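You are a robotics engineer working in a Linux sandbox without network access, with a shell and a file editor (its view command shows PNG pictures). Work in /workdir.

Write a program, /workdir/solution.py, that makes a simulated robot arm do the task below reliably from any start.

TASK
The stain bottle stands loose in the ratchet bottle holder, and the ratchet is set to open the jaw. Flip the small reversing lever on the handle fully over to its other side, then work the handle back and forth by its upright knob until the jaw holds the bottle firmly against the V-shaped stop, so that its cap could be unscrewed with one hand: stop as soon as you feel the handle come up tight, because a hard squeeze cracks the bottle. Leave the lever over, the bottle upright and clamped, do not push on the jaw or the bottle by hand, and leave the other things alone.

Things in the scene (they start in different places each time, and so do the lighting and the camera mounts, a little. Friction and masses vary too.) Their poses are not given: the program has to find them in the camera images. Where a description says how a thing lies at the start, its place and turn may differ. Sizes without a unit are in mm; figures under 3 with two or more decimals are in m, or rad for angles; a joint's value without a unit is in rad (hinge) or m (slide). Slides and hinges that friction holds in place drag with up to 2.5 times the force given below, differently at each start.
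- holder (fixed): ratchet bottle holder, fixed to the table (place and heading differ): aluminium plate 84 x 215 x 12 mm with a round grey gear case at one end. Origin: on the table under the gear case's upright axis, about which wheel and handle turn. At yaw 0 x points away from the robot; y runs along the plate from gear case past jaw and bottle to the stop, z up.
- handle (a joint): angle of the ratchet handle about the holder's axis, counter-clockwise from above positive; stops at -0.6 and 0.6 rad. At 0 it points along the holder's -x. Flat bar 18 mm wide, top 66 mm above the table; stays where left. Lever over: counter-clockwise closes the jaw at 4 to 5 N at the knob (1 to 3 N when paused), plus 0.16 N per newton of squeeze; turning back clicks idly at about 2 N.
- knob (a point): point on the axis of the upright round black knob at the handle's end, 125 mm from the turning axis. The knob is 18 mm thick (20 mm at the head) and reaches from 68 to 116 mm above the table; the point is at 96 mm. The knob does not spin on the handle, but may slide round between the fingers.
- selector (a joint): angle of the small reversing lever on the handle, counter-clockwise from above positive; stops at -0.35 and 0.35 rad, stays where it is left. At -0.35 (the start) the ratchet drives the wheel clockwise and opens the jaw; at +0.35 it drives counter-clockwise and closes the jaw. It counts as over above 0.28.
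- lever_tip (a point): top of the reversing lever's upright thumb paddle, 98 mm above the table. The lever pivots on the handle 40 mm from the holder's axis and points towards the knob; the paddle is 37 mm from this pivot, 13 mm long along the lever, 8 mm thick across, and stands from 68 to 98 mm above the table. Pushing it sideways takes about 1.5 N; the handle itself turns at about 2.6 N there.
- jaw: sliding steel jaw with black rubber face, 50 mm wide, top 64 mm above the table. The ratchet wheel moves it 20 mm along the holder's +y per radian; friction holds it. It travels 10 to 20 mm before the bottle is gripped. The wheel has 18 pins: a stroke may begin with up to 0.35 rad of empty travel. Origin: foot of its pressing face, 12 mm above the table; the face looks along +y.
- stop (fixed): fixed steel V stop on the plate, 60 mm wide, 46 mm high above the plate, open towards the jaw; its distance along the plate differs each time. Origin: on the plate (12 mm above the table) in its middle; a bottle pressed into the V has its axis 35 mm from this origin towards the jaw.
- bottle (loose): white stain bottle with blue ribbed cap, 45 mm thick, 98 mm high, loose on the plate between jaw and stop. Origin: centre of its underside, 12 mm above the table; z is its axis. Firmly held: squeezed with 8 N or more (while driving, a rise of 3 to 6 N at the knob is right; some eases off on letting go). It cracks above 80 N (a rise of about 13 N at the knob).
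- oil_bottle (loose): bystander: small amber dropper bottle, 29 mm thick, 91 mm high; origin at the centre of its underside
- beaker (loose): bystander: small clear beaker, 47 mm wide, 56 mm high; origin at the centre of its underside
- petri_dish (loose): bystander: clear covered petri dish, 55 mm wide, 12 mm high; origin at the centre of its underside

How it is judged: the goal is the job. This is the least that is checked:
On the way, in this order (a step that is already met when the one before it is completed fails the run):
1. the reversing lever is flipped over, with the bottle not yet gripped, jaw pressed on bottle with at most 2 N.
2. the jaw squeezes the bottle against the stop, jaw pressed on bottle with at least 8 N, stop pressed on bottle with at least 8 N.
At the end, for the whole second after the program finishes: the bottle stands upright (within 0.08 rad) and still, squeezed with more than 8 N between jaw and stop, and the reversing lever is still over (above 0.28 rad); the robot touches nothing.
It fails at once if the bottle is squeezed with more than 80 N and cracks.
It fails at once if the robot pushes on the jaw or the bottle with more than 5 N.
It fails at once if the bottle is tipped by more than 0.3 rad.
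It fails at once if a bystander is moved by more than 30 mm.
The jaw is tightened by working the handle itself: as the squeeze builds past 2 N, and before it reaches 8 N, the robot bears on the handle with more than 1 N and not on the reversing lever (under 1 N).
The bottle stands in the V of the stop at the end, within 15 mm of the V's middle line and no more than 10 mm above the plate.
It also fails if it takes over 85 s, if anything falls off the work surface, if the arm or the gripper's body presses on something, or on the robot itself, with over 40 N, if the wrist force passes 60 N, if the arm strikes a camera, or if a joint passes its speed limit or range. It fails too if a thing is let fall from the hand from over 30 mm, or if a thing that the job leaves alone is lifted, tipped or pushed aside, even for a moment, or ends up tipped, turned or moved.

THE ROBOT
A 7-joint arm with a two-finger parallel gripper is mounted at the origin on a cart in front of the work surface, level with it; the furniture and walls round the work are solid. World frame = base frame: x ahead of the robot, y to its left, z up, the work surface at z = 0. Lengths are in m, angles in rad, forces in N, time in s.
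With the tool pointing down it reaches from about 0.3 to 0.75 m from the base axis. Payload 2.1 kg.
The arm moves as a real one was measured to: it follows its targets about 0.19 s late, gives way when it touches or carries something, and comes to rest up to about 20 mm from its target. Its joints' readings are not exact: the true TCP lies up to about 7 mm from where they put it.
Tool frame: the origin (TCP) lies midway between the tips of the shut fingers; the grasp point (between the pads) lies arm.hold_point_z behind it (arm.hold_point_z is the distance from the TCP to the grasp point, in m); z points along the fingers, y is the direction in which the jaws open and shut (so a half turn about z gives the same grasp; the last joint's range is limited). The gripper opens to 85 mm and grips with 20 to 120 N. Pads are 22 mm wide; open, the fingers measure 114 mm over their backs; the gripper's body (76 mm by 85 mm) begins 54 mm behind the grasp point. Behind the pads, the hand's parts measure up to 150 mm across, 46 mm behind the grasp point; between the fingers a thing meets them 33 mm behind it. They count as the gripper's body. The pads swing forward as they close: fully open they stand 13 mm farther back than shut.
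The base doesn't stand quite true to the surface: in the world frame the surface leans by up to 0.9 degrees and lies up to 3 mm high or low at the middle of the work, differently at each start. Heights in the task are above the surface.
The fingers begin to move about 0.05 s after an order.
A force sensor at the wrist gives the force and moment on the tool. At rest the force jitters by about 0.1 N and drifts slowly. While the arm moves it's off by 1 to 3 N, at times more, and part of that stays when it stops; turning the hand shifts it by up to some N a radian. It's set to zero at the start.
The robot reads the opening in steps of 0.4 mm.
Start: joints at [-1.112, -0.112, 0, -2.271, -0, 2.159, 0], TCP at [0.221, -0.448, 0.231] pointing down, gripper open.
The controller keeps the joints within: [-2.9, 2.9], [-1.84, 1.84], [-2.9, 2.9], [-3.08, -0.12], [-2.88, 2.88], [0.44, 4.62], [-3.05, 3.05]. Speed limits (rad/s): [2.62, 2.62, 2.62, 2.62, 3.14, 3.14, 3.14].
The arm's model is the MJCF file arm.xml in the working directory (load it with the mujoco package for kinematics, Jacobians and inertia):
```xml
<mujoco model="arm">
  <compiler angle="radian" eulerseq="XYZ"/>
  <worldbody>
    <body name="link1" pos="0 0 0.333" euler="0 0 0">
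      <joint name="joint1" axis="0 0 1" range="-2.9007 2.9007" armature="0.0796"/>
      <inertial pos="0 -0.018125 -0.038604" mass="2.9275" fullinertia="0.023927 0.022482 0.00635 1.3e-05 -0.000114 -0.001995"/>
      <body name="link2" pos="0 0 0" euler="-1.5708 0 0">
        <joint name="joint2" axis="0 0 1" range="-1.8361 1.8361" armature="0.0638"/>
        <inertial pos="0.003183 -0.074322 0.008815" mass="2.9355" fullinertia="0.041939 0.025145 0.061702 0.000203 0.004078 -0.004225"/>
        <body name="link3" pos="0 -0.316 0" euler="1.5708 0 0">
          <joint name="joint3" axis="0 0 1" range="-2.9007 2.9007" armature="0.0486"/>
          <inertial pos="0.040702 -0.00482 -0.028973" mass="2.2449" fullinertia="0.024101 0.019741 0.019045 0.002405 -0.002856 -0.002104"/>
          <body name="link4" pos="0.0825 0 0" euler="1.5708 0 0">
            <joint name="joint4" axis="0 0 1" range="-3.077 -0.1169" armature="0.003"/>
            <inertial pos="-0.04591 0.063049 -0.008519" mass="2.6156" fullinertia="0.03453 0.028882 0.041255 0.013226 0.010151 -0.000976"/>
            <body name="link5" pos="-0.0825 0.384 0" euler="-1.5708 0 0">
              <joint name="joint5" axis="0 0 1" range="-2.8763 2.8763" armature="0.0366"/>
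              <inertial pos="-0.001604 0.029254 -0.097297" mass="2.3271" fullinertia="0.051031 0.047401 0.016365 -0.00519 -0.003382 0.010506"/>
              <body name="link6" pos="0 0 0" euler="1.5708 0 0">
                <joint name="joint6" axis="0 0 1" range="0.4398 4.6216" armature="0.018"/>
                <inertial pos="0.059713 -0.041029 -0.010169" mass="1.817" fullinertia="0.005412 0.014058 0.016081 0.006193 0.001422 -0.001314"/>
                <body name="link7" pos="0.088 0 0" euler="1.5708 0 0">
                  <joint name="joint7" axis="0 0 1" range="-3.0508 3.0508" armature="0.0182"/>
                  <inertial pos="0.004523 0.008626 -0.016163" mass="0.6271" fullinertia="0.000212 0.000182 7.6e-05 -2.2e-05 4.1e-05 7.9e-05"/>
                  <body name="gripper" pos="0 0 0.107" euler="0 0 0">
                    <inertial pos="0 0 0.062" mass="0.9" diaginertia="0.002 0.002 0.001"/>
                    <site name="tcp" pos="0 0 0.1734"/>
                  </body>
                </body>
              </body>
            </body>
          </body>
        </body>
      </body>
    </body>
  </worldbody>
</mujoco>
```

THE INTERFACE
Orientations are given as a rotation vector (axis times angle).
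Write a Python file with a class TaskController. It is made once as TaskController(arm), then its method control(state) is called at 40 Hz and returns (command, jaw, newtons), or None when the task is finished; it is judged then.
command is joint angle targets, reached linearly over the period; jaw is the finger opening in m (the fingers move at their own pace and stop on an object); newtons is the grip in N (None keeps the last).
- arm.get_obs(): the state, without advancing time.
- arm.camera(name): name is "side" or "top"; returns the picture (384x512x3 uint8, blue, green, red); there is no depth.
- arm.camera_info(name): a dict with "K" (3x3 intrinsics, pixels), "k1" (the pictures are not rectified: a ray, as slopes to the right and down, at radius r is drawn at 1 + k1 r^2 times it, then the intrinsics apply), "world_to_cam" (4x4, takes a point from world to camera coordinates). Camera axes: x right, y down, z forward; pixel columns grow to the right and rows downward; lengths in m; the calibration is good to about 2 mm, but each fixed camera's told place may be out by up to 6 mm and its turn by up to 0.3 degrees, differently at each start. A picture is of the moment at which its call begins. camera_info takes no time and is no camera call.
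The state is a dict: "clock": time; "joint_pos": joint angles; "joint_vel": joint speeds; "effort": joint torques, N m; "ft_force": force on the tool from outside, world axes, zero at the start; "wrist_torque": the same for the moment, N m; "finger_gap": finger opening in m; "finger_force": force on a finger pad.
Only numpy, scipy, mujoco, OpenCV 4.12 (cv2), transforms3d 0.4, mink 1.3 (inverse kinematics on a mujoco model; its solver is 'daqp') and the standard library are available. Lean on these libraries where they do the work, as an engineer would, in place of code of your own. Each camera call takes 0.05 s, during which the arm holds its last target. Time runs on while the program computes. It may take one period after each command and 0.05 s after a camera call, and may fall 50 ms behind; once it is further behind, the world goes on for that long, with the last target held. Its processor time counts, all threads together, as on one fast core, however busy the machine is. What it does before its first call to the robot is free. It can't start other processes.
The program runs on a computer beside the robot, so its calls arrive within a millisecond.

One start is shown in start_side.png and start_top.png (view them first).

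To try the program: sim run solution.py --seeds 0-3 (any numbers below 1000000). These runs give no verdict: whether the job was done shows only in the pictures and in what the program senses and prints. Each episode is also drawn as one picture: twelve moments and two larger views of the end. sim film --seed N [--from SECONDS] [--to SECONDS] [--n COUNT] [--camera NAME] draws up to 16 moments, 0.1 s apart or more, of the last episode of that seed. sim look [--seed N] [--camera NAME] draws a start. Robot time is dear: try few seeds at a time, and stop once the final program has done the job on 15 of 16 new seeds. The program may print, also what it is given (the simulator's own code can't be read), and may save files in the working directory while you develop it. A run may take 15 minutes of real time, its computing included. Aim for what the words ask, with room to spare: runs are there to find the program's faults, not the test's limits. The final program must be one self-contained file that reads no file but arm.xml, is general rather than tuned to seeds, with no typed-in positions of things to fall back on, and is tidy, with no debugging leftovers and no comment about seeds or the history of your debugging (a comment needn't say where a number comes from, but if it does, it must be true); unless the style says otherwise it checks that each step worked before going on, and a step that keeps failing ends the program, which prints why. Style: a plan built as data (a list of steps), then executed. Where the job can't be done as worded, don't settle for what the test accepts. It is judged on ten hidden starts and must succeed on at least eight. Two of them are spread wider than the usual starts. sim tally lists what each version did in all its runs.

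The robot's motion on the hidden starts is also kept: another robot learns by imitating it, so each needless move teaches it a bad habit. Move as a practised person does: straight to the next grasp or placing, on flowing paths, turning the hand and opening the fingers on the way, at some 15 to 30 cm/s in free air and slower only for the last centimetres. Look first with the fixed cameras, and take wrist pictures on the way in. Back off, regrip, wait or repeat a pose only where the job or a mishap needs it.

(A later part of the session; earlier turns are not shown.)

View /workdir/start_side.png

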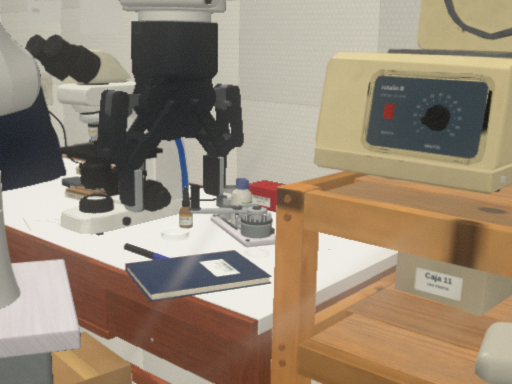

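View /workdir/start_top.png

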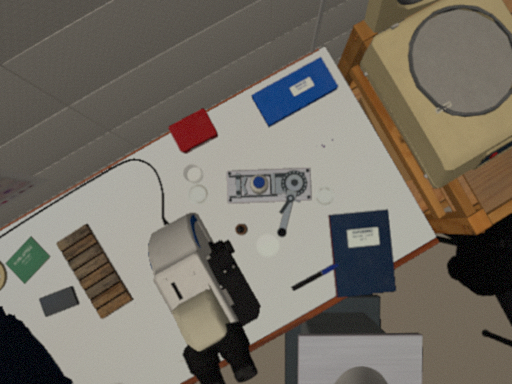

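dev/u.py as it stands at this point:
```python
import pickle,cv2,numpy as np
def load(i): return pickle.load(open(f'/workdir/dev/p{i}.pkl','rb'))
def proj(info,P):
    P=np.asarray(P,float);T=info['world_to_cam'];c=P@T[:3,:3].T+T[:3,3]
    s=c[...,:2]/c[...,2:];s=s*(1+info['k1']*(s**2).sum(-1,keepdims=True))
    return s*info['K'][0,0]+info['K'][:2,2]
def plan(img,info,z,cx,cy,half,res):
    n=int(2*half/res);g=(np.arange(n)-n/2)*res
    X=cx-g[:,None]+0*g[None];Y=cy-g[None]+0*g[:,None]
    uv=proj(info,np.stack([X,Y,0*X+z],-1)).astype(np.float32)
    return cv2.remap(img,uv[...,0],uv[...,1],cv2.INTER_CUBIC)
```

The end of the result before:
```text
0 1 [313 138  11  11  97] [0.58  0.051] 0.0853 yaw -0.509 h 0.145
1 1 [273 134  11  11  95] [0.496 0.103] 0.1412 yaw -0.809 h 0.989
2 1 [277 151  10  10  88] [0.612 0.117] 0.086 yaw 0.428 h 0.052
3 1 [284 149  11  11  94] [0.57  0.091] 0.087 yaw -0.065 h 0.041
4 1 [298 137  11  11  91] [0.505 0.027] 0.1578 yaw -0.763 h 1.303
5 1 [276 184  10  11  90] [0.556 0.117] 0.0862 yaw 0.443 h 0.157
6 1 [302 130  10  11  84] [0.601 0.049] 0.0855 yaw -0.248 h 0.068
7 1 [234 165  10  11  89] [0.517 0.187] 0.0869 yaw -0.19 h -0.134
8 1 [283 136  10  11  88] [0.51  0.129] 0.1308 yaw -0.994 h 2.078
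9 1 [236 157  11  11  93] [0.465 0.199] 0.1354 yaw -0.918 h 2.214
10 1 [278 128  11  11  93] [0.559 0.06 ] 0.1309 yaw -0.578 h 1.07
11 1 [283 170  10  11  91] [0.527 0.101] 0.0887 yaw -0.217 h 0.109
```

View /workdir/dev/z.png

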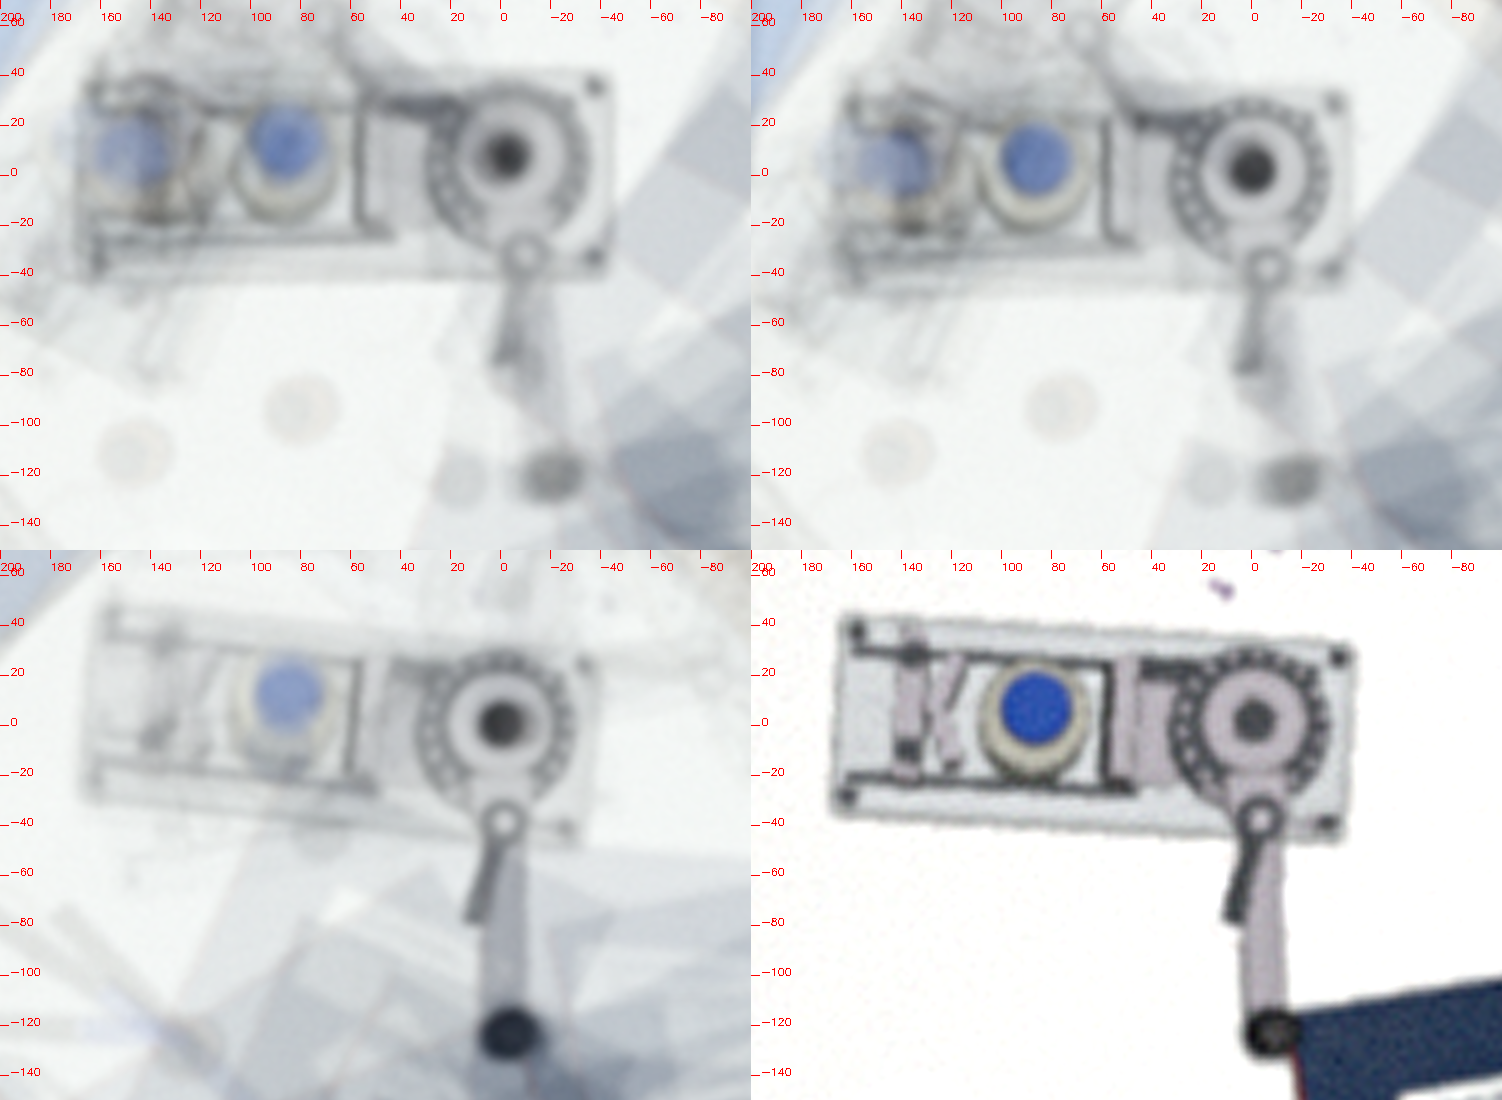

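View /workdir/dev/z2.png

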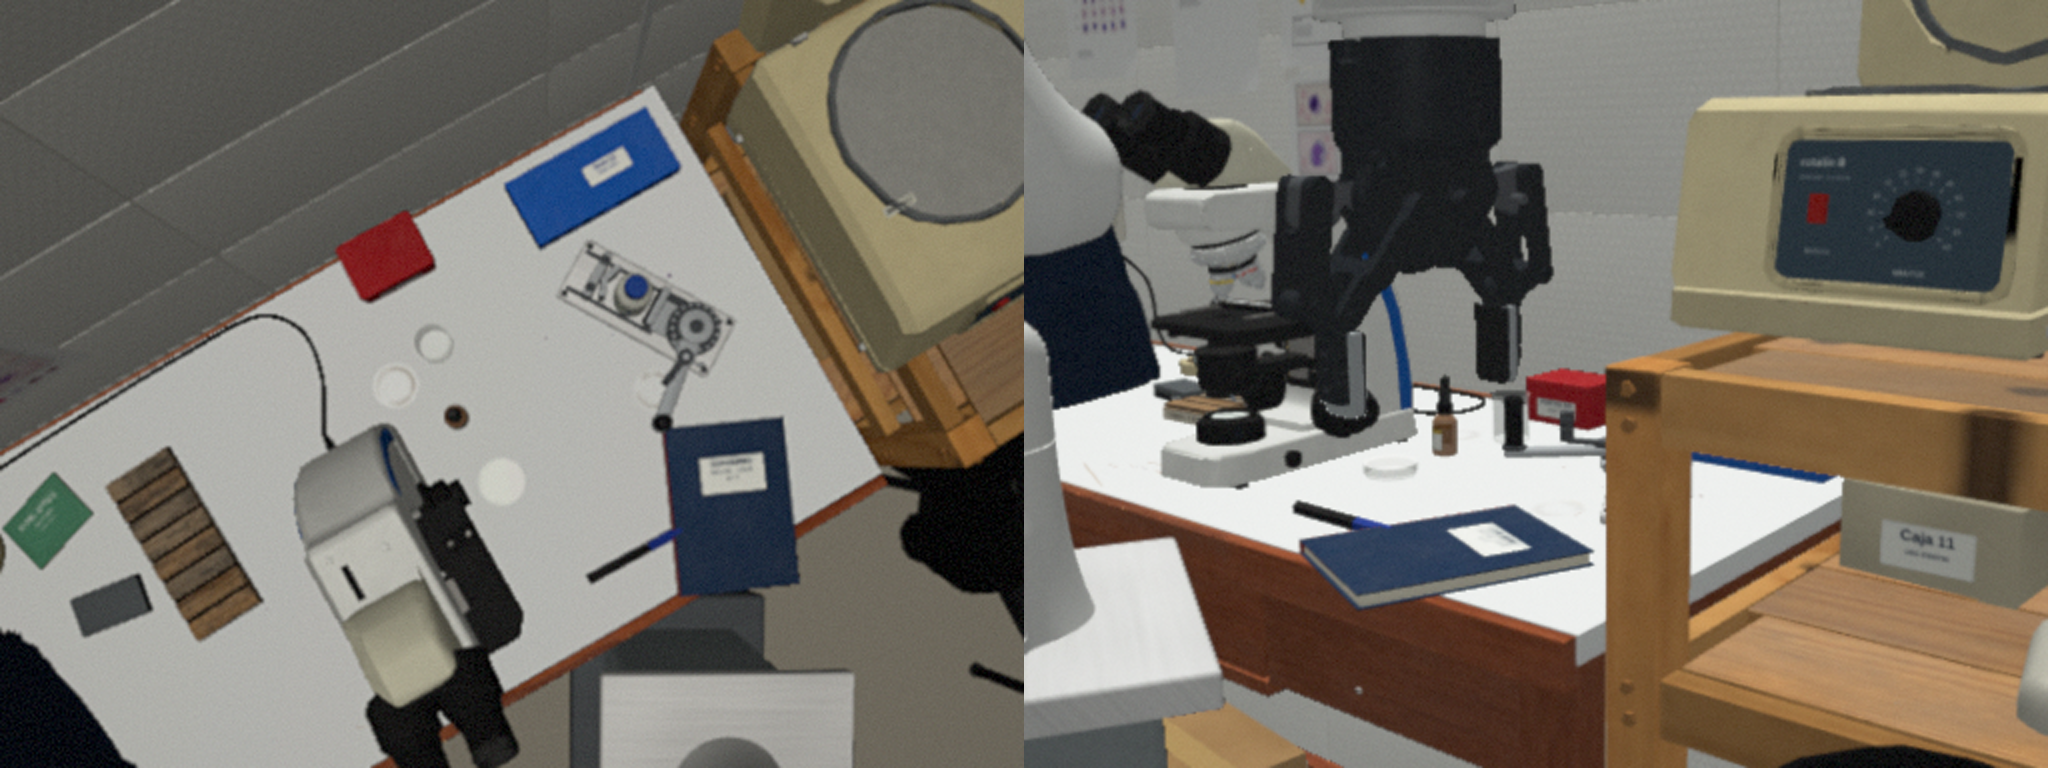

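```bash
cd /workdir/dev; cat > vis.py <<'E'
import cv2
import numpy as np
from scipy.ndimage import map_coordinates
from scipy.optimize import minimize

KNOB_RADIUS = 0.125
PIVOT_RADIUS = 0.040
LEVER_LENGTH = 0.037
LEVER_STOP = 0.35
CAP_HEIGHT = 0.110

def turn(points, angle):
    """Points (..., 3) turned about z."""
    c, s = np.cos(angle), np.sin(angle)
    return np.asarray(points) @ np.array([[c, s, 0], [-s, c, 0], [0, 0, 1]])

def ring(radius, z, count, x=0.0, y=0.0):
    a = np.linspace(0, 2 * np.pi, count, endpoint=False)
    return np.stack([x + radius * np.cos(a), y + radius * np.sin(a), np.full(count, z)], -1)

def line(start, end, count):
    return np.linspace(start, end, count)

class View:
    """A picture from the top camera, read at points of the world."""

    def __init__(self, picture, info):
        self.picture = picture.astype(np.float32)
        self.grey = np.log(cv2.GaussianBlur(self.picture.max(2), (0, 0), 0.5) + 20)
        self.K, self.k1, self.pose = info["K"], info["k1"], info["world_to_cam"]

    def brightness(self, points):
        cam = points @ self.pose[:3, :3].T + self.pose[:3, 3]
        ray = cam[..., :2] / cam[..., 2:]
        ray = ray * (1 + self.k1 * (ray ** 2).sum(-1, keepdims=True))
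        uv = ray * np.diag(self.K)[:2] + self.K[:2, 2]
        return map_coordinates(self.grey, [uv[..., 1], uv[..., 0]], order=1, mode="nearest")

    def on_plane(self, pixel, z):
        ray = cv2.undistortPoints(np.array([[pixel]], float), self.K, np.array([self.k1, 0, 0, 0]))
        to_world = np.linalg.inv(self.pose)
        way = to_world[:3, :3] @ np.append(ray, 1)
        return to_world[:3, 3] + way * (z - to_world[2, 3]) / way[2]

    def contrast(self, pattern, origin, angle):
        """How much brighter a pattern's light points are than its dark ones, per origin given."""
        origin = np.asarray(origin)[..., None, :]
        dark, light = (self.brightness(origin + turn(p, angle)).mean(-1) for p in pattern)
        return light - dark

    def blue_caps(self):
        blue, green, red = cv2.split(self.picture)
        mask = ((blue > 1.3 * red + 10) & (blue > 1.25 * green)).astype(np.uint8)
        _, _, stats, centres = cv2.connectedComponentsWithStats(mask)
        return [self.on_plane(c, CAP_HEIGHT) for (_, _, w, h, area), c in zip(stats, centres)
                if area > 35 and max(w, h) < 18]

SCREWS = [(x, y) for x in (-0.034, 0.034) for y in (-0.036, 0.163)]
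HUB = (ring(0.004, 0.068, 8), np.vstack([ring(r, 0.066, 16) for r in (0.012, 0.017)]))
WHEEL = (ring(0.023, 0.060, 24), ring(0.017, 0.066, 24))
SCREW_HEADS = (np.vstack([ring(0.001, 0.013, 3, *s) for s in SCREWS]),
               np.vstack([ring(0.0065, 0.012, 8, *s) for s in SCREWS]))
RAILS = (np.vstack([line((x, 0.06, 0.016), (x, 0.155, 0.016), 20) for x in (-0.027, 0.027)]),
         np.vstack([line((x, 0.06, 0.012), (x, 0.155, 0.012), 20) for x in (-0.035, 0.035)]))
PLATE = (HUB, WHEEL, SCREW_HEADS, RAILS)
KNOB = (np.vstack([ring(r, 0.112, 12, -KNOB_RADIUS) for r in (0.004, 0.008)]),
        ring(0.014, 0.100, 24, -KNOB_RADIUS))
PIVOT = (ring(0.007, 0.072, 16, -PIVOT_RADIUS), ring(0.0015, 0.076, 4, -PIVOT_RADIUS))
HANDLE = (KNOB, PIVOT)
LEVER = (np.vstack([line((-0.012, 0, 0.072), (-0.028, 0, 0.072), 5), line((-0.033, 0, 0.096), (-0.041, 0, 0.096), 5)]),
         np.vstack([line((-0.015, y, 0.07), (-0.041, y, 0.08), 6) for y in (-0.009, 0.009)]))

def find_holder(view):
    def plate(origin, yaw):
        return sum(view.contrast(p, origin, yaw) for p in PLATE)
    def handle(origin, heading):
        return sum(view.contrast(p, origin, heading) for p in HANDLE)
    offsets = np.array([(x, -y, 0) for x in np.arange(-0.009, 0.010, 0.003) for y in np.arange(0.070, 0.110, 0.003)])
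    best = (-np.inf,)
    for cap in view.blue_caps():
        for yaw in np.arange(-1.6, 1.6, 0.025):
            origins = cap * (1, 1, 0) + turn(offsets, yaw)
            scores = plate(origins, yaw)
            if scores.max() > best[0]:
                best = (scores.max(), origins[scores.argmax()], yaw, cap)
    _, origin, yaw, cap = best
    heading = max(yaw + np.arange(-0.62, 0.62, 0.02), key=lambda a: handle(origin, a))
    scale=np.array([0.001,0.001,0.01,0.01]);p0=np.array([*origin[:2],yaw,heading])
    def cost(d):
        x,y,a,b=p0+d*scale
        return -plate((x,y,0),a)-handle((x,y,0),b)
    fit=minimize(cost,np.zeros(4),method='Nelder-Mead',options=dict(initial_simplex=np.vstack([np.zeros(4),np.eye(4)]),xatol=.05,fatol=1e-3))
    x,y,yaw,heading=p0+fit.x*scale
    origin=np.array([x,y,0])
    piv=origin+turn((-PIVOT_RADIUS,0,0),heading)
    lever=max(np.arange(-.5,.5,.01),key=lambda a:view.contrast(LEVER,piv,heading+a))
    return origin,yaw,heading-yaw,lever,turn(cap-origin,-yaw),np.array([view.contrast(p,origin,yaw) for p in PLATE]+[view.contrast(p,origin,heading) for p in HANDLE])
E
cat > t.py <<'E'
from u import *; from vis import *; import time
np.set_printoptions(precision=3,suppress=True,linewidth=200)
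o=[]
for i in range(12):
    im,inf=load(i)['top'];t=time.time();v=View(im,inf);r=find_holder(v);print(i,r[0],np.array(r[1:4]),r[4],r[5],round(time.time()-t,2))
    org,yaw,h=r[:3]
    c=proj(inf,org).astype(int);x0,y0=c[0]-80,c[1]-50
    z=cv2.resize(im[y0:y0+120,x0:x0+125],None,fx=4,fy=4,interpolation=cv2.INTER_CUBIC)
    for P,a in [(p,yaw) for p in PLATE]+[(p,yaw+h) for p in HANDLE]:
        for uv in proj(inf,org+turn(P[0],a)): cv2.circle(z,tuple(((uv-[x0,y0]+.5)*4-.5).round().astype(int)),1,(0,0,255),-1)
    o.append(z)
cv2.imwrite('z.png',np.vstack([np.hstack(o[i*4:i*4+4]) for i in range(3)]))
d=load(0)
def tri(a,b):
    from scipy.optimize import least_squares
    r=least_squares(lambda P:np.r_[proj(d['top'][1],P)-np.array(a)/2,proj(d['side'][1],P)-(np.array(b)-[1024,0])/2],[.4,-.2,.2]);print(r.x,r.fun)
tri((968,462),(1610,370));tri((885,372),(1675,320));tri((905,333),(1700,100));tri((885,478),(1576,638))
tri((500,750),(1100,110))
E
python t.py
```

View /workdir/dev/z.png

```text
0 [0.581 0.049 0.   ] [-0.502  0.126 -0.3  ] [-0.001  0.087  0.11 ] [0.606 0.378 0.487 0.465 1.079 0.428] 0.55
1 [0.621 0.112 0.   ] [ 0.27  -0.227 -0.31 ] [0.002 0.091 0.11 ] [0.523 0.344 0.482 0.365 1.246 0.356] 0.79
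2 [0.613 0.116 0.   ] [ 0.372  0.11  -0.28 ] [-0.005  0.087  0.11 ] [0.633 0.408 0.449 0.399 1.223 0.4  ] 0.3
3 [0.571 0.09  0.   ] [-0.125  0.079 -0.31 ] [-0.006  0.088  0.11 ] [0.631 0.387 0.422 0.431 0.81  0.406] 0.58
4 [0.627 0.056 0.   ] [ 0.125  0.096 -0.31 ] [-0.002  0.086  0.11 ] [0.643 0.397 0.468 0.415 1.044 0.377] 0.32
5 [0.557 0.117 0.   ] [ 0.455  0.156 -0.31 ] [-0.     0.087  0.11 ] [0.646 0.388 0.463 0.407 0.712 0.434] 0.3
6 [0.602 0.048 0.   ] [-0.241  0.07  -0.32 ] [-0.     0.086  0.11 ] [0.506 0.307 0.376 0.327 0.731 0.324] 0.82
7 [0.519 0.186 0.   ] [-0.156 -0.168 -0.32 ] [0.001 0.088 0.11 ] [0.61  0.416 0.521 0.38  1.025 0.38 ] 0.53
8 [0.636 0.112 0.   ] [ 0.168 -0.306 -0.33 ] [-0.     0.089  0.11 ] [0.641 0.385 0.459 0.39  1.054 0.42 ] 0.78
9 [0.591 0.193 0.   ] [ 0.189 -0.233 -0.32 ] [-0.002  0.089  0.11 ] [0.759 0.455 0.5   0.506 1.047 0.473] 0.29
10 [0.608 0.081 0.   ] [-0.247  0.047 -0.31 ] [-0.     0.092  0.11 ] [0.558 0.367 0.422 0.413 0.935 0.316] 0.31
11 [0.528 0.099 0.   ] [-0.201  0.084 -0.31 ] [0.   0.09 0.11] [0.621 0.367 0.512 0.371 1.264 0.398] 0.3
[ 0.413 -0.233  0.197] [-0.553  1.278  0.839 -0.133]
[ 0.512 -0.137  0.211] [-0.434  0.883  0.679 -0.141]
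[ 0.543 -0.111  0.375] [ 1.477 -2.65  -2.398  0.637]
[ 0.397 -0.201 -0.004] [ 0.16  -0.426 -0.257  0.029]
[0.139 0.271 0.384] [-0.583  9.706  9.82   2.052]
```

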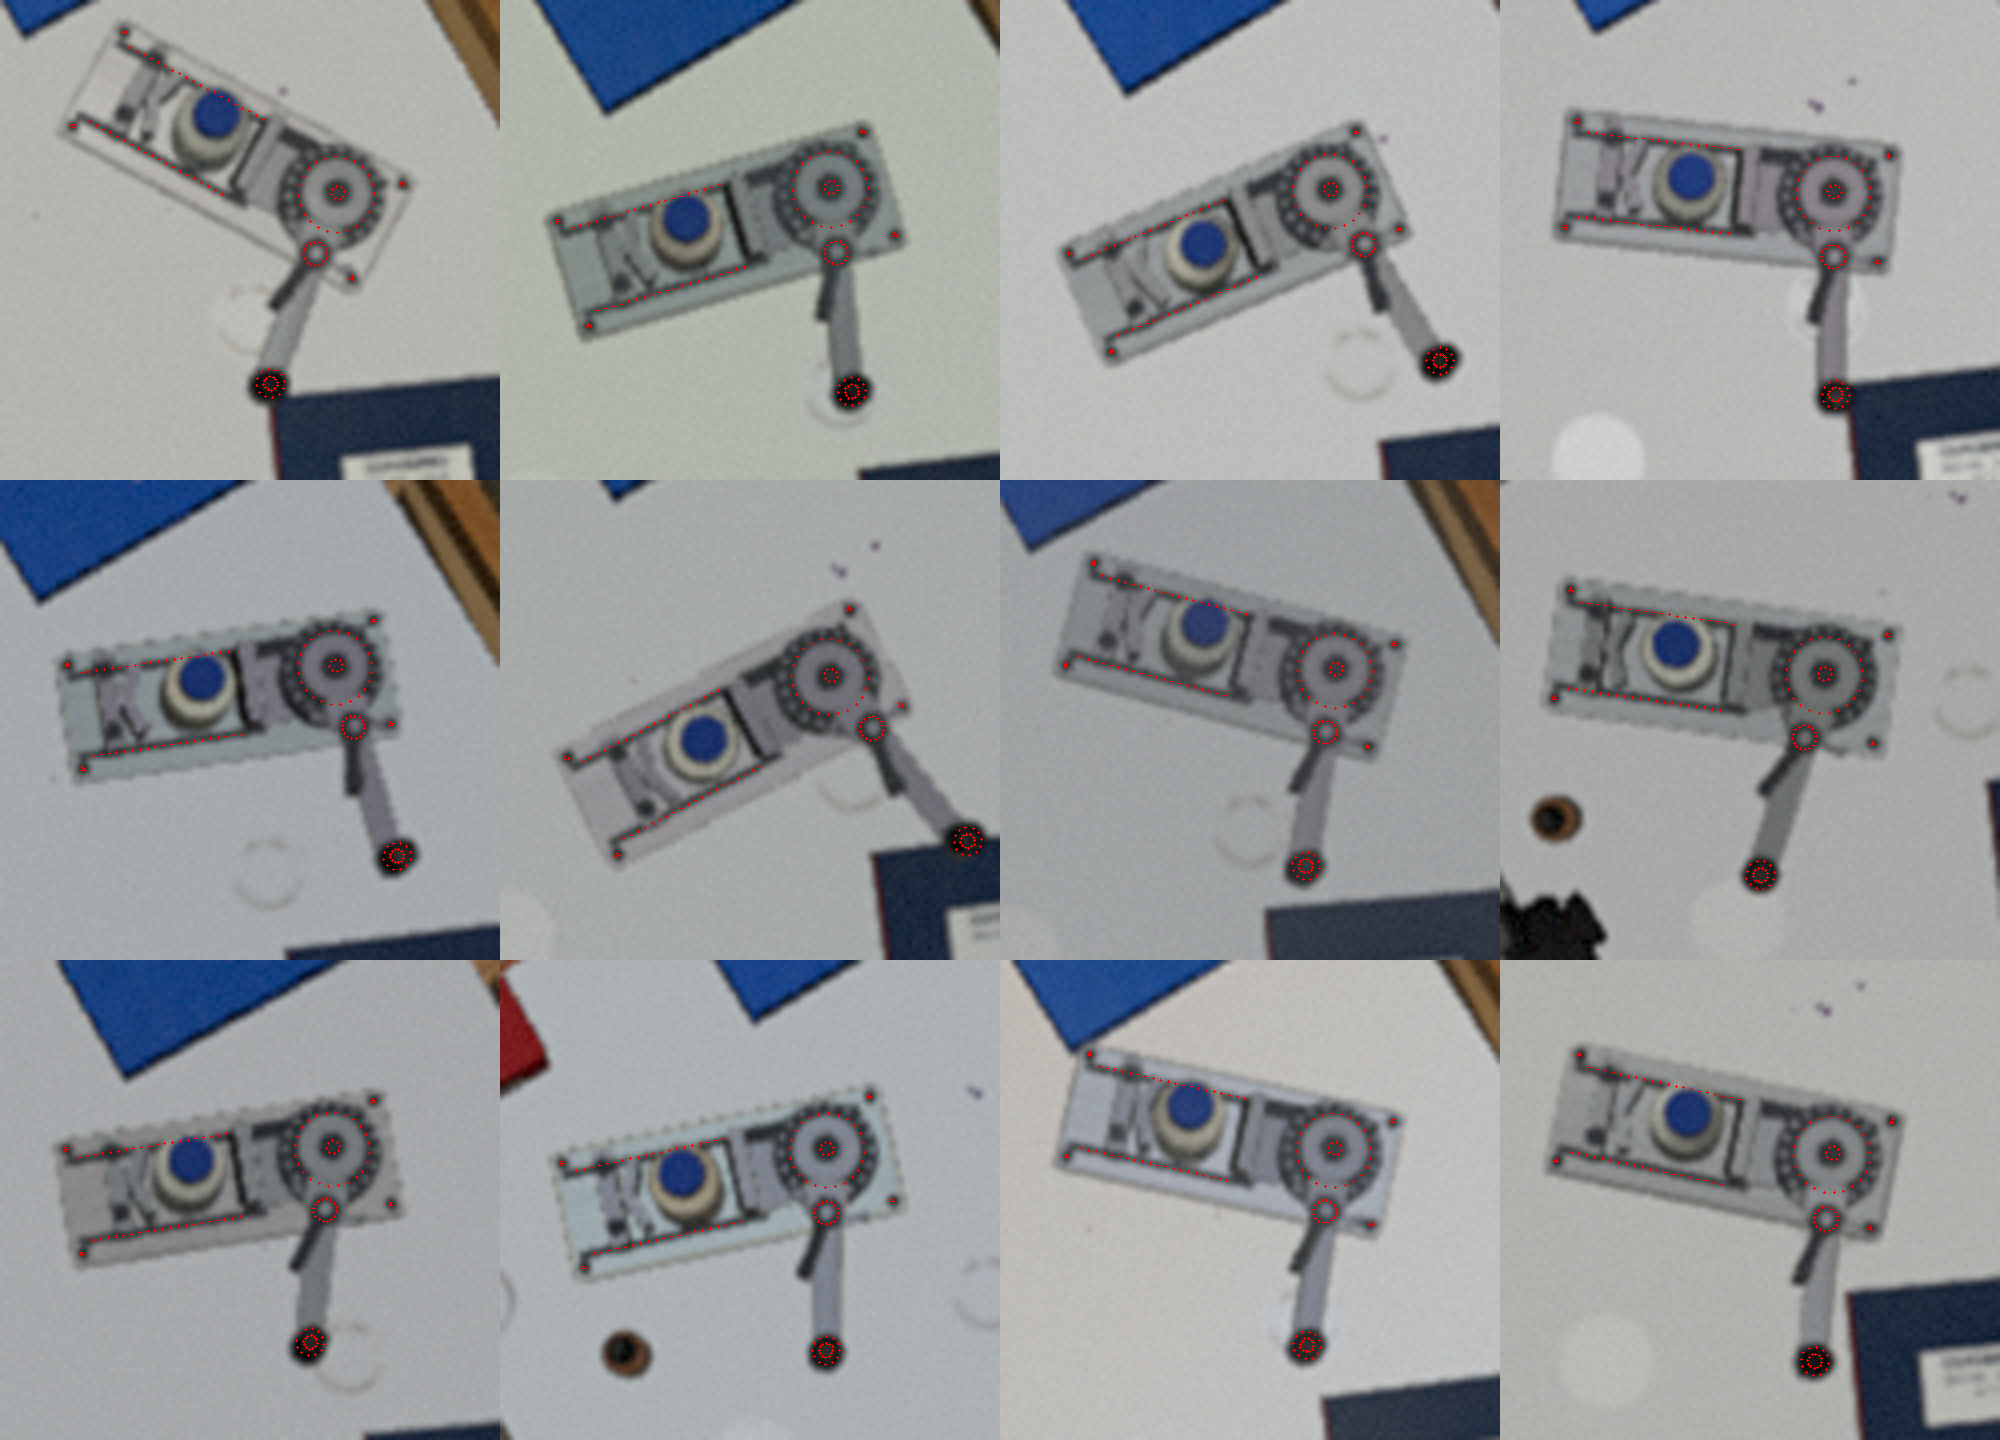

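```bash
cd /workdir/dev; cat > exp_body.py <<'E'

import mujoco, mink, pickle, glob
from collections import deque
from scipy.spatial.transform import Rotation
DT=0.025
def ease(s): s=np.clip(s,0,1); return s*s*s*(10-15*s+6*s*s)
class TaskController:
    def __init__(s, arm):
        s.arm=arm
        s.m=mujoco.MjModel.from_xml_path('arm.xml'); s.cfg=mink.Configuration(s.m); s.meas=mink.Configuration(s.m)
        s.task=mink.FrameTask('tcp','site',1.0,0.5); s.post=mink.PostureTask(s.m,1e-2)
        s.log=[];s.pics=[];s.tag='';s.gen=s.run();s.bias=np.zeros(3);s.hist=deque(maxlen=8);s.jaw=.085
    def control(s,st):
        s.st=st; s.meas.update(st['joint_pos']); T=s.meas.get_transform_frame_to_world('tcp','site')
        s.p=T.translation(); s.R=T.rotation().as_matrix(); s.F=st['ft_force']
        try: return next(s.gen)
        except StopIteration:
            pickle.dump((s.log,s.pics,s.found),open('/workdir/dev/e%d.pkl'%len(glob.glob('/workdir/dev/e*.pkl')),'wb')); return None
    def cmd(s,p,hd,k=2.0):
        s.hist.append(p); s.ref=p; s.hd=hd
        s.bias=np.clip(s.bias+k*DT*(s.hist[0]-s.p),-.025,.025)
        R=Rotation.from_euler('xz',[np.pi,hd]).as_matrix()
        s.task.set_target(mink.SE3.from_rotation_and_translation(mink.SO3.from_matrix(R),p+s.bias))
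        s.post.set_target(np.r_[s.cfg.q[:2],0,s.cfg.q[3:]])
        for _ in range(2): s.cfg.integrate_inplace(mink.solve_ik(s.cfg,[s.task,s.post],1.,'daqp',1e-6),1.)
        s.log.append(dict(s.st,p=s.p.copy(),R=s.R.copy(),ref=p.copy(),bias=s.bias.copy(),hd=hd,tag=s.tag,qc=s.cfg.q.copy()))
        return s.cfg.q.copy(),s.jaw,20
    def snap(s): s.pics.append((s.tag,s.arm.camera('top'),s.arm.camera('side')))
    def hold(s,t,k=2.):
        for _ in range(int(t/DT)): yield s.cmd(s.ref,s.hd,k)
    def run(s):
        a=s.arm; s.cfg.update(s.st['joint_pos'])
        o,yaw,h,*_=s.found=find_holder(View(a.camera('top'),a.camera_info('top')))
        P=lambda r,t,z,hd:o+turn((-r,-t,z),hd)
        hd=yaw+h; p0=s.p.copy(); hd0=np.arctan2(s.R[1,0],s.R[0,0]); Z=.082
        e=P(.075,0,.15,hd); c=np.array([.33,-.08,.25]); s.jaw=.06; s.tag='go'
        for i in range(1,121):
            u=ease(i/120); yield s.cmd((1-u)**2*p0+2*u*(1-u)*c+u*u*e,hd0+(hd-hd0)*u,1.)
        yield from s.hold(.5); s.tag='down'
        for i in range(1,41): yield s.cmd(P(.075,0,.15+(Z-.15)*ease(i/40),hd),hd)
        yield from s.hold(.6); s.snap(); F0=s.F.copy(); s.tag='push'; t=0; tan=turn((0,-1,0),hd)
        while t<.062 and -(s.F-F0)@tan<8:
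            t+=.025*DT; yield s.cmd(P(.075,t,Z,hd),hd,turn((1,0,0),0)*0+np.array([1,0,1.]))
        yield from s.hold(.4,0); s.snap()
        t=(s.p-o)@tan; dh=max(0,(t-.03-.0087)/.075); print('t',t,dh); s.tag='toknob'; p0=s.ref; hd0=hd; hd+=dh
        e=P(.125,0,Z+.004,hd); c=P(.08,0,Z,hd)
        for i in range(1,41):
            u=ease(i/40); yield s.cmd((1-u)**2*p0+2*u*(1-u)*c+u*u*e,hd0+(hd-hd0)*u)
        yield from s.hold(.4); s.snap(); F0=s.F.copy(); s.jaw=0; s.tag='grip'
        yield from s.hold(1.,0); s.snap(); print('gap',s.st['finger_gap'])
        h=hd-yaw; done=False
        for goal in (.45,-.4,.45,-.4,.45,-.4,.45):
            s.tag='drive' if goal>h else 'back'; v=.3 if goal>h else .8
            while abs(goal-h)>1e-6:
                h+=np.clip(goal-h,-v*DT,v*DT); hd=yaw+h
                s.bias+=turn((1,0,0),hd)*((s.F-F0)@turn((1,0,0),hd))*.001*DT
                yield s.cmd(P(.125,0,Z+.004,hd),hd,0)
                if -(s.F-F0)@turn((0,-1,0),hd)>13: done=True;break
            if done:break
            yield from s.hold(.3,0)
        s.tag='relax'; s.bias=np.zeros(3); s.ref=s.p.copy()
        yield from s.hold(.5,0); s.jaw=.05
        yield from s.hold(.6,0); p0=s.ref; s.tag='up'
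        for i in range(1,41): yield s.cmd(p0+[0,0,.07*ease(i/40)],hd,0)
        s.snap()
E
cat vis.py exp_body.py > exp.py; cd ..; sim run dev/exp.py --seeds 7
cat > dev/pl.py <<'E'
import sys,pickle,numpy as np,cv2
sys.path.insert(0,'/workdir/dev')
from vis import turn
def plot(rows,t,marks,W=1900,H=230):
    out=[]
    for name,Y in rows:
        im=np.full((H,W,3),255,np.uint8);Y=np.array(Y).reshape(len(t),-1);lo,hi=np.nanmin(Y),np.nanmax(Y)+1e-9
        x=(t-t[0])/(t[-1]-t[0])*(W-60)+50;fy=lambda v:H-10-(v-lo)/(hi-lo)*(H-20)
        st=10**np.floor(np.log10((hi-lo)/4));st*=next(k for k in(1,2,5,10) if (hi-lo)/st/k<11)
        for v in np.arange(np.ceil(lo/st)*st,hi,st): cv2.line(im,(45,int(fy(v))),(W,int(fy(v))),(220,)*3);cv2.putText(im,'%.3g'%round(v,6),(0,int(fy(v))+4),0,.4,0)
        for s in range(int(t[0])+1,int(t[-1])+1): X=int(np.interp(s,t,x));cv2.line(im,(X,0),(X,H),(230,)*3);cv2.putText(im,str(s),(X,H-2),0,.35,0)
        for i,m in marks: cv2.line(im,(int(x[i]),0),(int(x[i]),H),(150,)*3);cv2.putText(im,m,(int(x[i]),24),0,.4,0)
        for k in range(Y.shape[1]): cv2.polylines(im,[np.c_[x,fy(Y[:,k])].astype(np.int32)],False,[(0,0,255),(0,150,0),(255,0,0),(200,0,200)][k],1,16)
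        cv2.putText(im,name,(55,11),0,.45,0);im[-1]=0;out.append(im)
    return np.vstack(out)
if __name__=='__main__':
    log,pics,f=pickle.load(open(f'/workdir/dev/e{sys.argv[1]}.pkl','rb'));o,yaw=f[:2]
    G=lambda k:np.array([l[k] for l in log]);t=G('clock');hd=G('hd')
    loc=lambda V:np.array([turn(v,-h)*[-1,-1,1] for v,h in zip(V,hd)])
    marks=[(i,l['tag']) for i,l in enumerate(log) if i==0 or l['tag']!=log[i-1]['tag']]
    p=G('p');ref=G('ref');dl=np.vstack([ref[:1]]*7+[ref[:-7]]);R=G('R')
    ang=np.arctan2(*(o-p)[:,[1,0]].T)-yaw
    cv2.imwrite('/workdir/dev/z.png',plot([('F r,t,z',loc(G('ft_force'))),('T',loc(G('wrist_torque'))),('err',loc(p-dl)*1e3),('bias',loc(G('bias'))*1e3),('ang, cmd, hand',np.clip(np.c_[ang,hd-yaw,np.arctan2(R[:,1,0],R[:,0,0])-yaw],-.7,.7)),('tilt',loc(R[:,:,2])[:,:2]),('gap, r',np.c_[G('finger_gap')*1e3,np.clip(np.hypot(*(p-o)[:,:2].T)*1e3,0,135)])],t,marks))
    if pics: cv2.imwrite('/workdir/dev/z2.png',np.vstack([np.hstack([cv2.resize(x[k][a:a+150,b:b+130],None,fx=3,fy=3,interpolation=cv2.INTER_CUBIC) for x in pics]) for k,a,b in((1,120,220),(2,110,170))]))
E
python dev/pl.py 0
```

View /workdir/dev/z.png

View /workdir/dev/z2.png

```text
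seed 7: ran (28.97 s, 0.53 s of it while the program computed)
  peaks (forces smoothed over 0.04 s; joint_speed as a share of its limit): {'wrist_N': 14.4, 'joint_speed': 0.49}
  printed:
    t 0.04198916983199346 0.04385559775991282
    gap 0.017672
seed 7 drawn, picture: /workdir/pics/film_13_7.png
1 run
```

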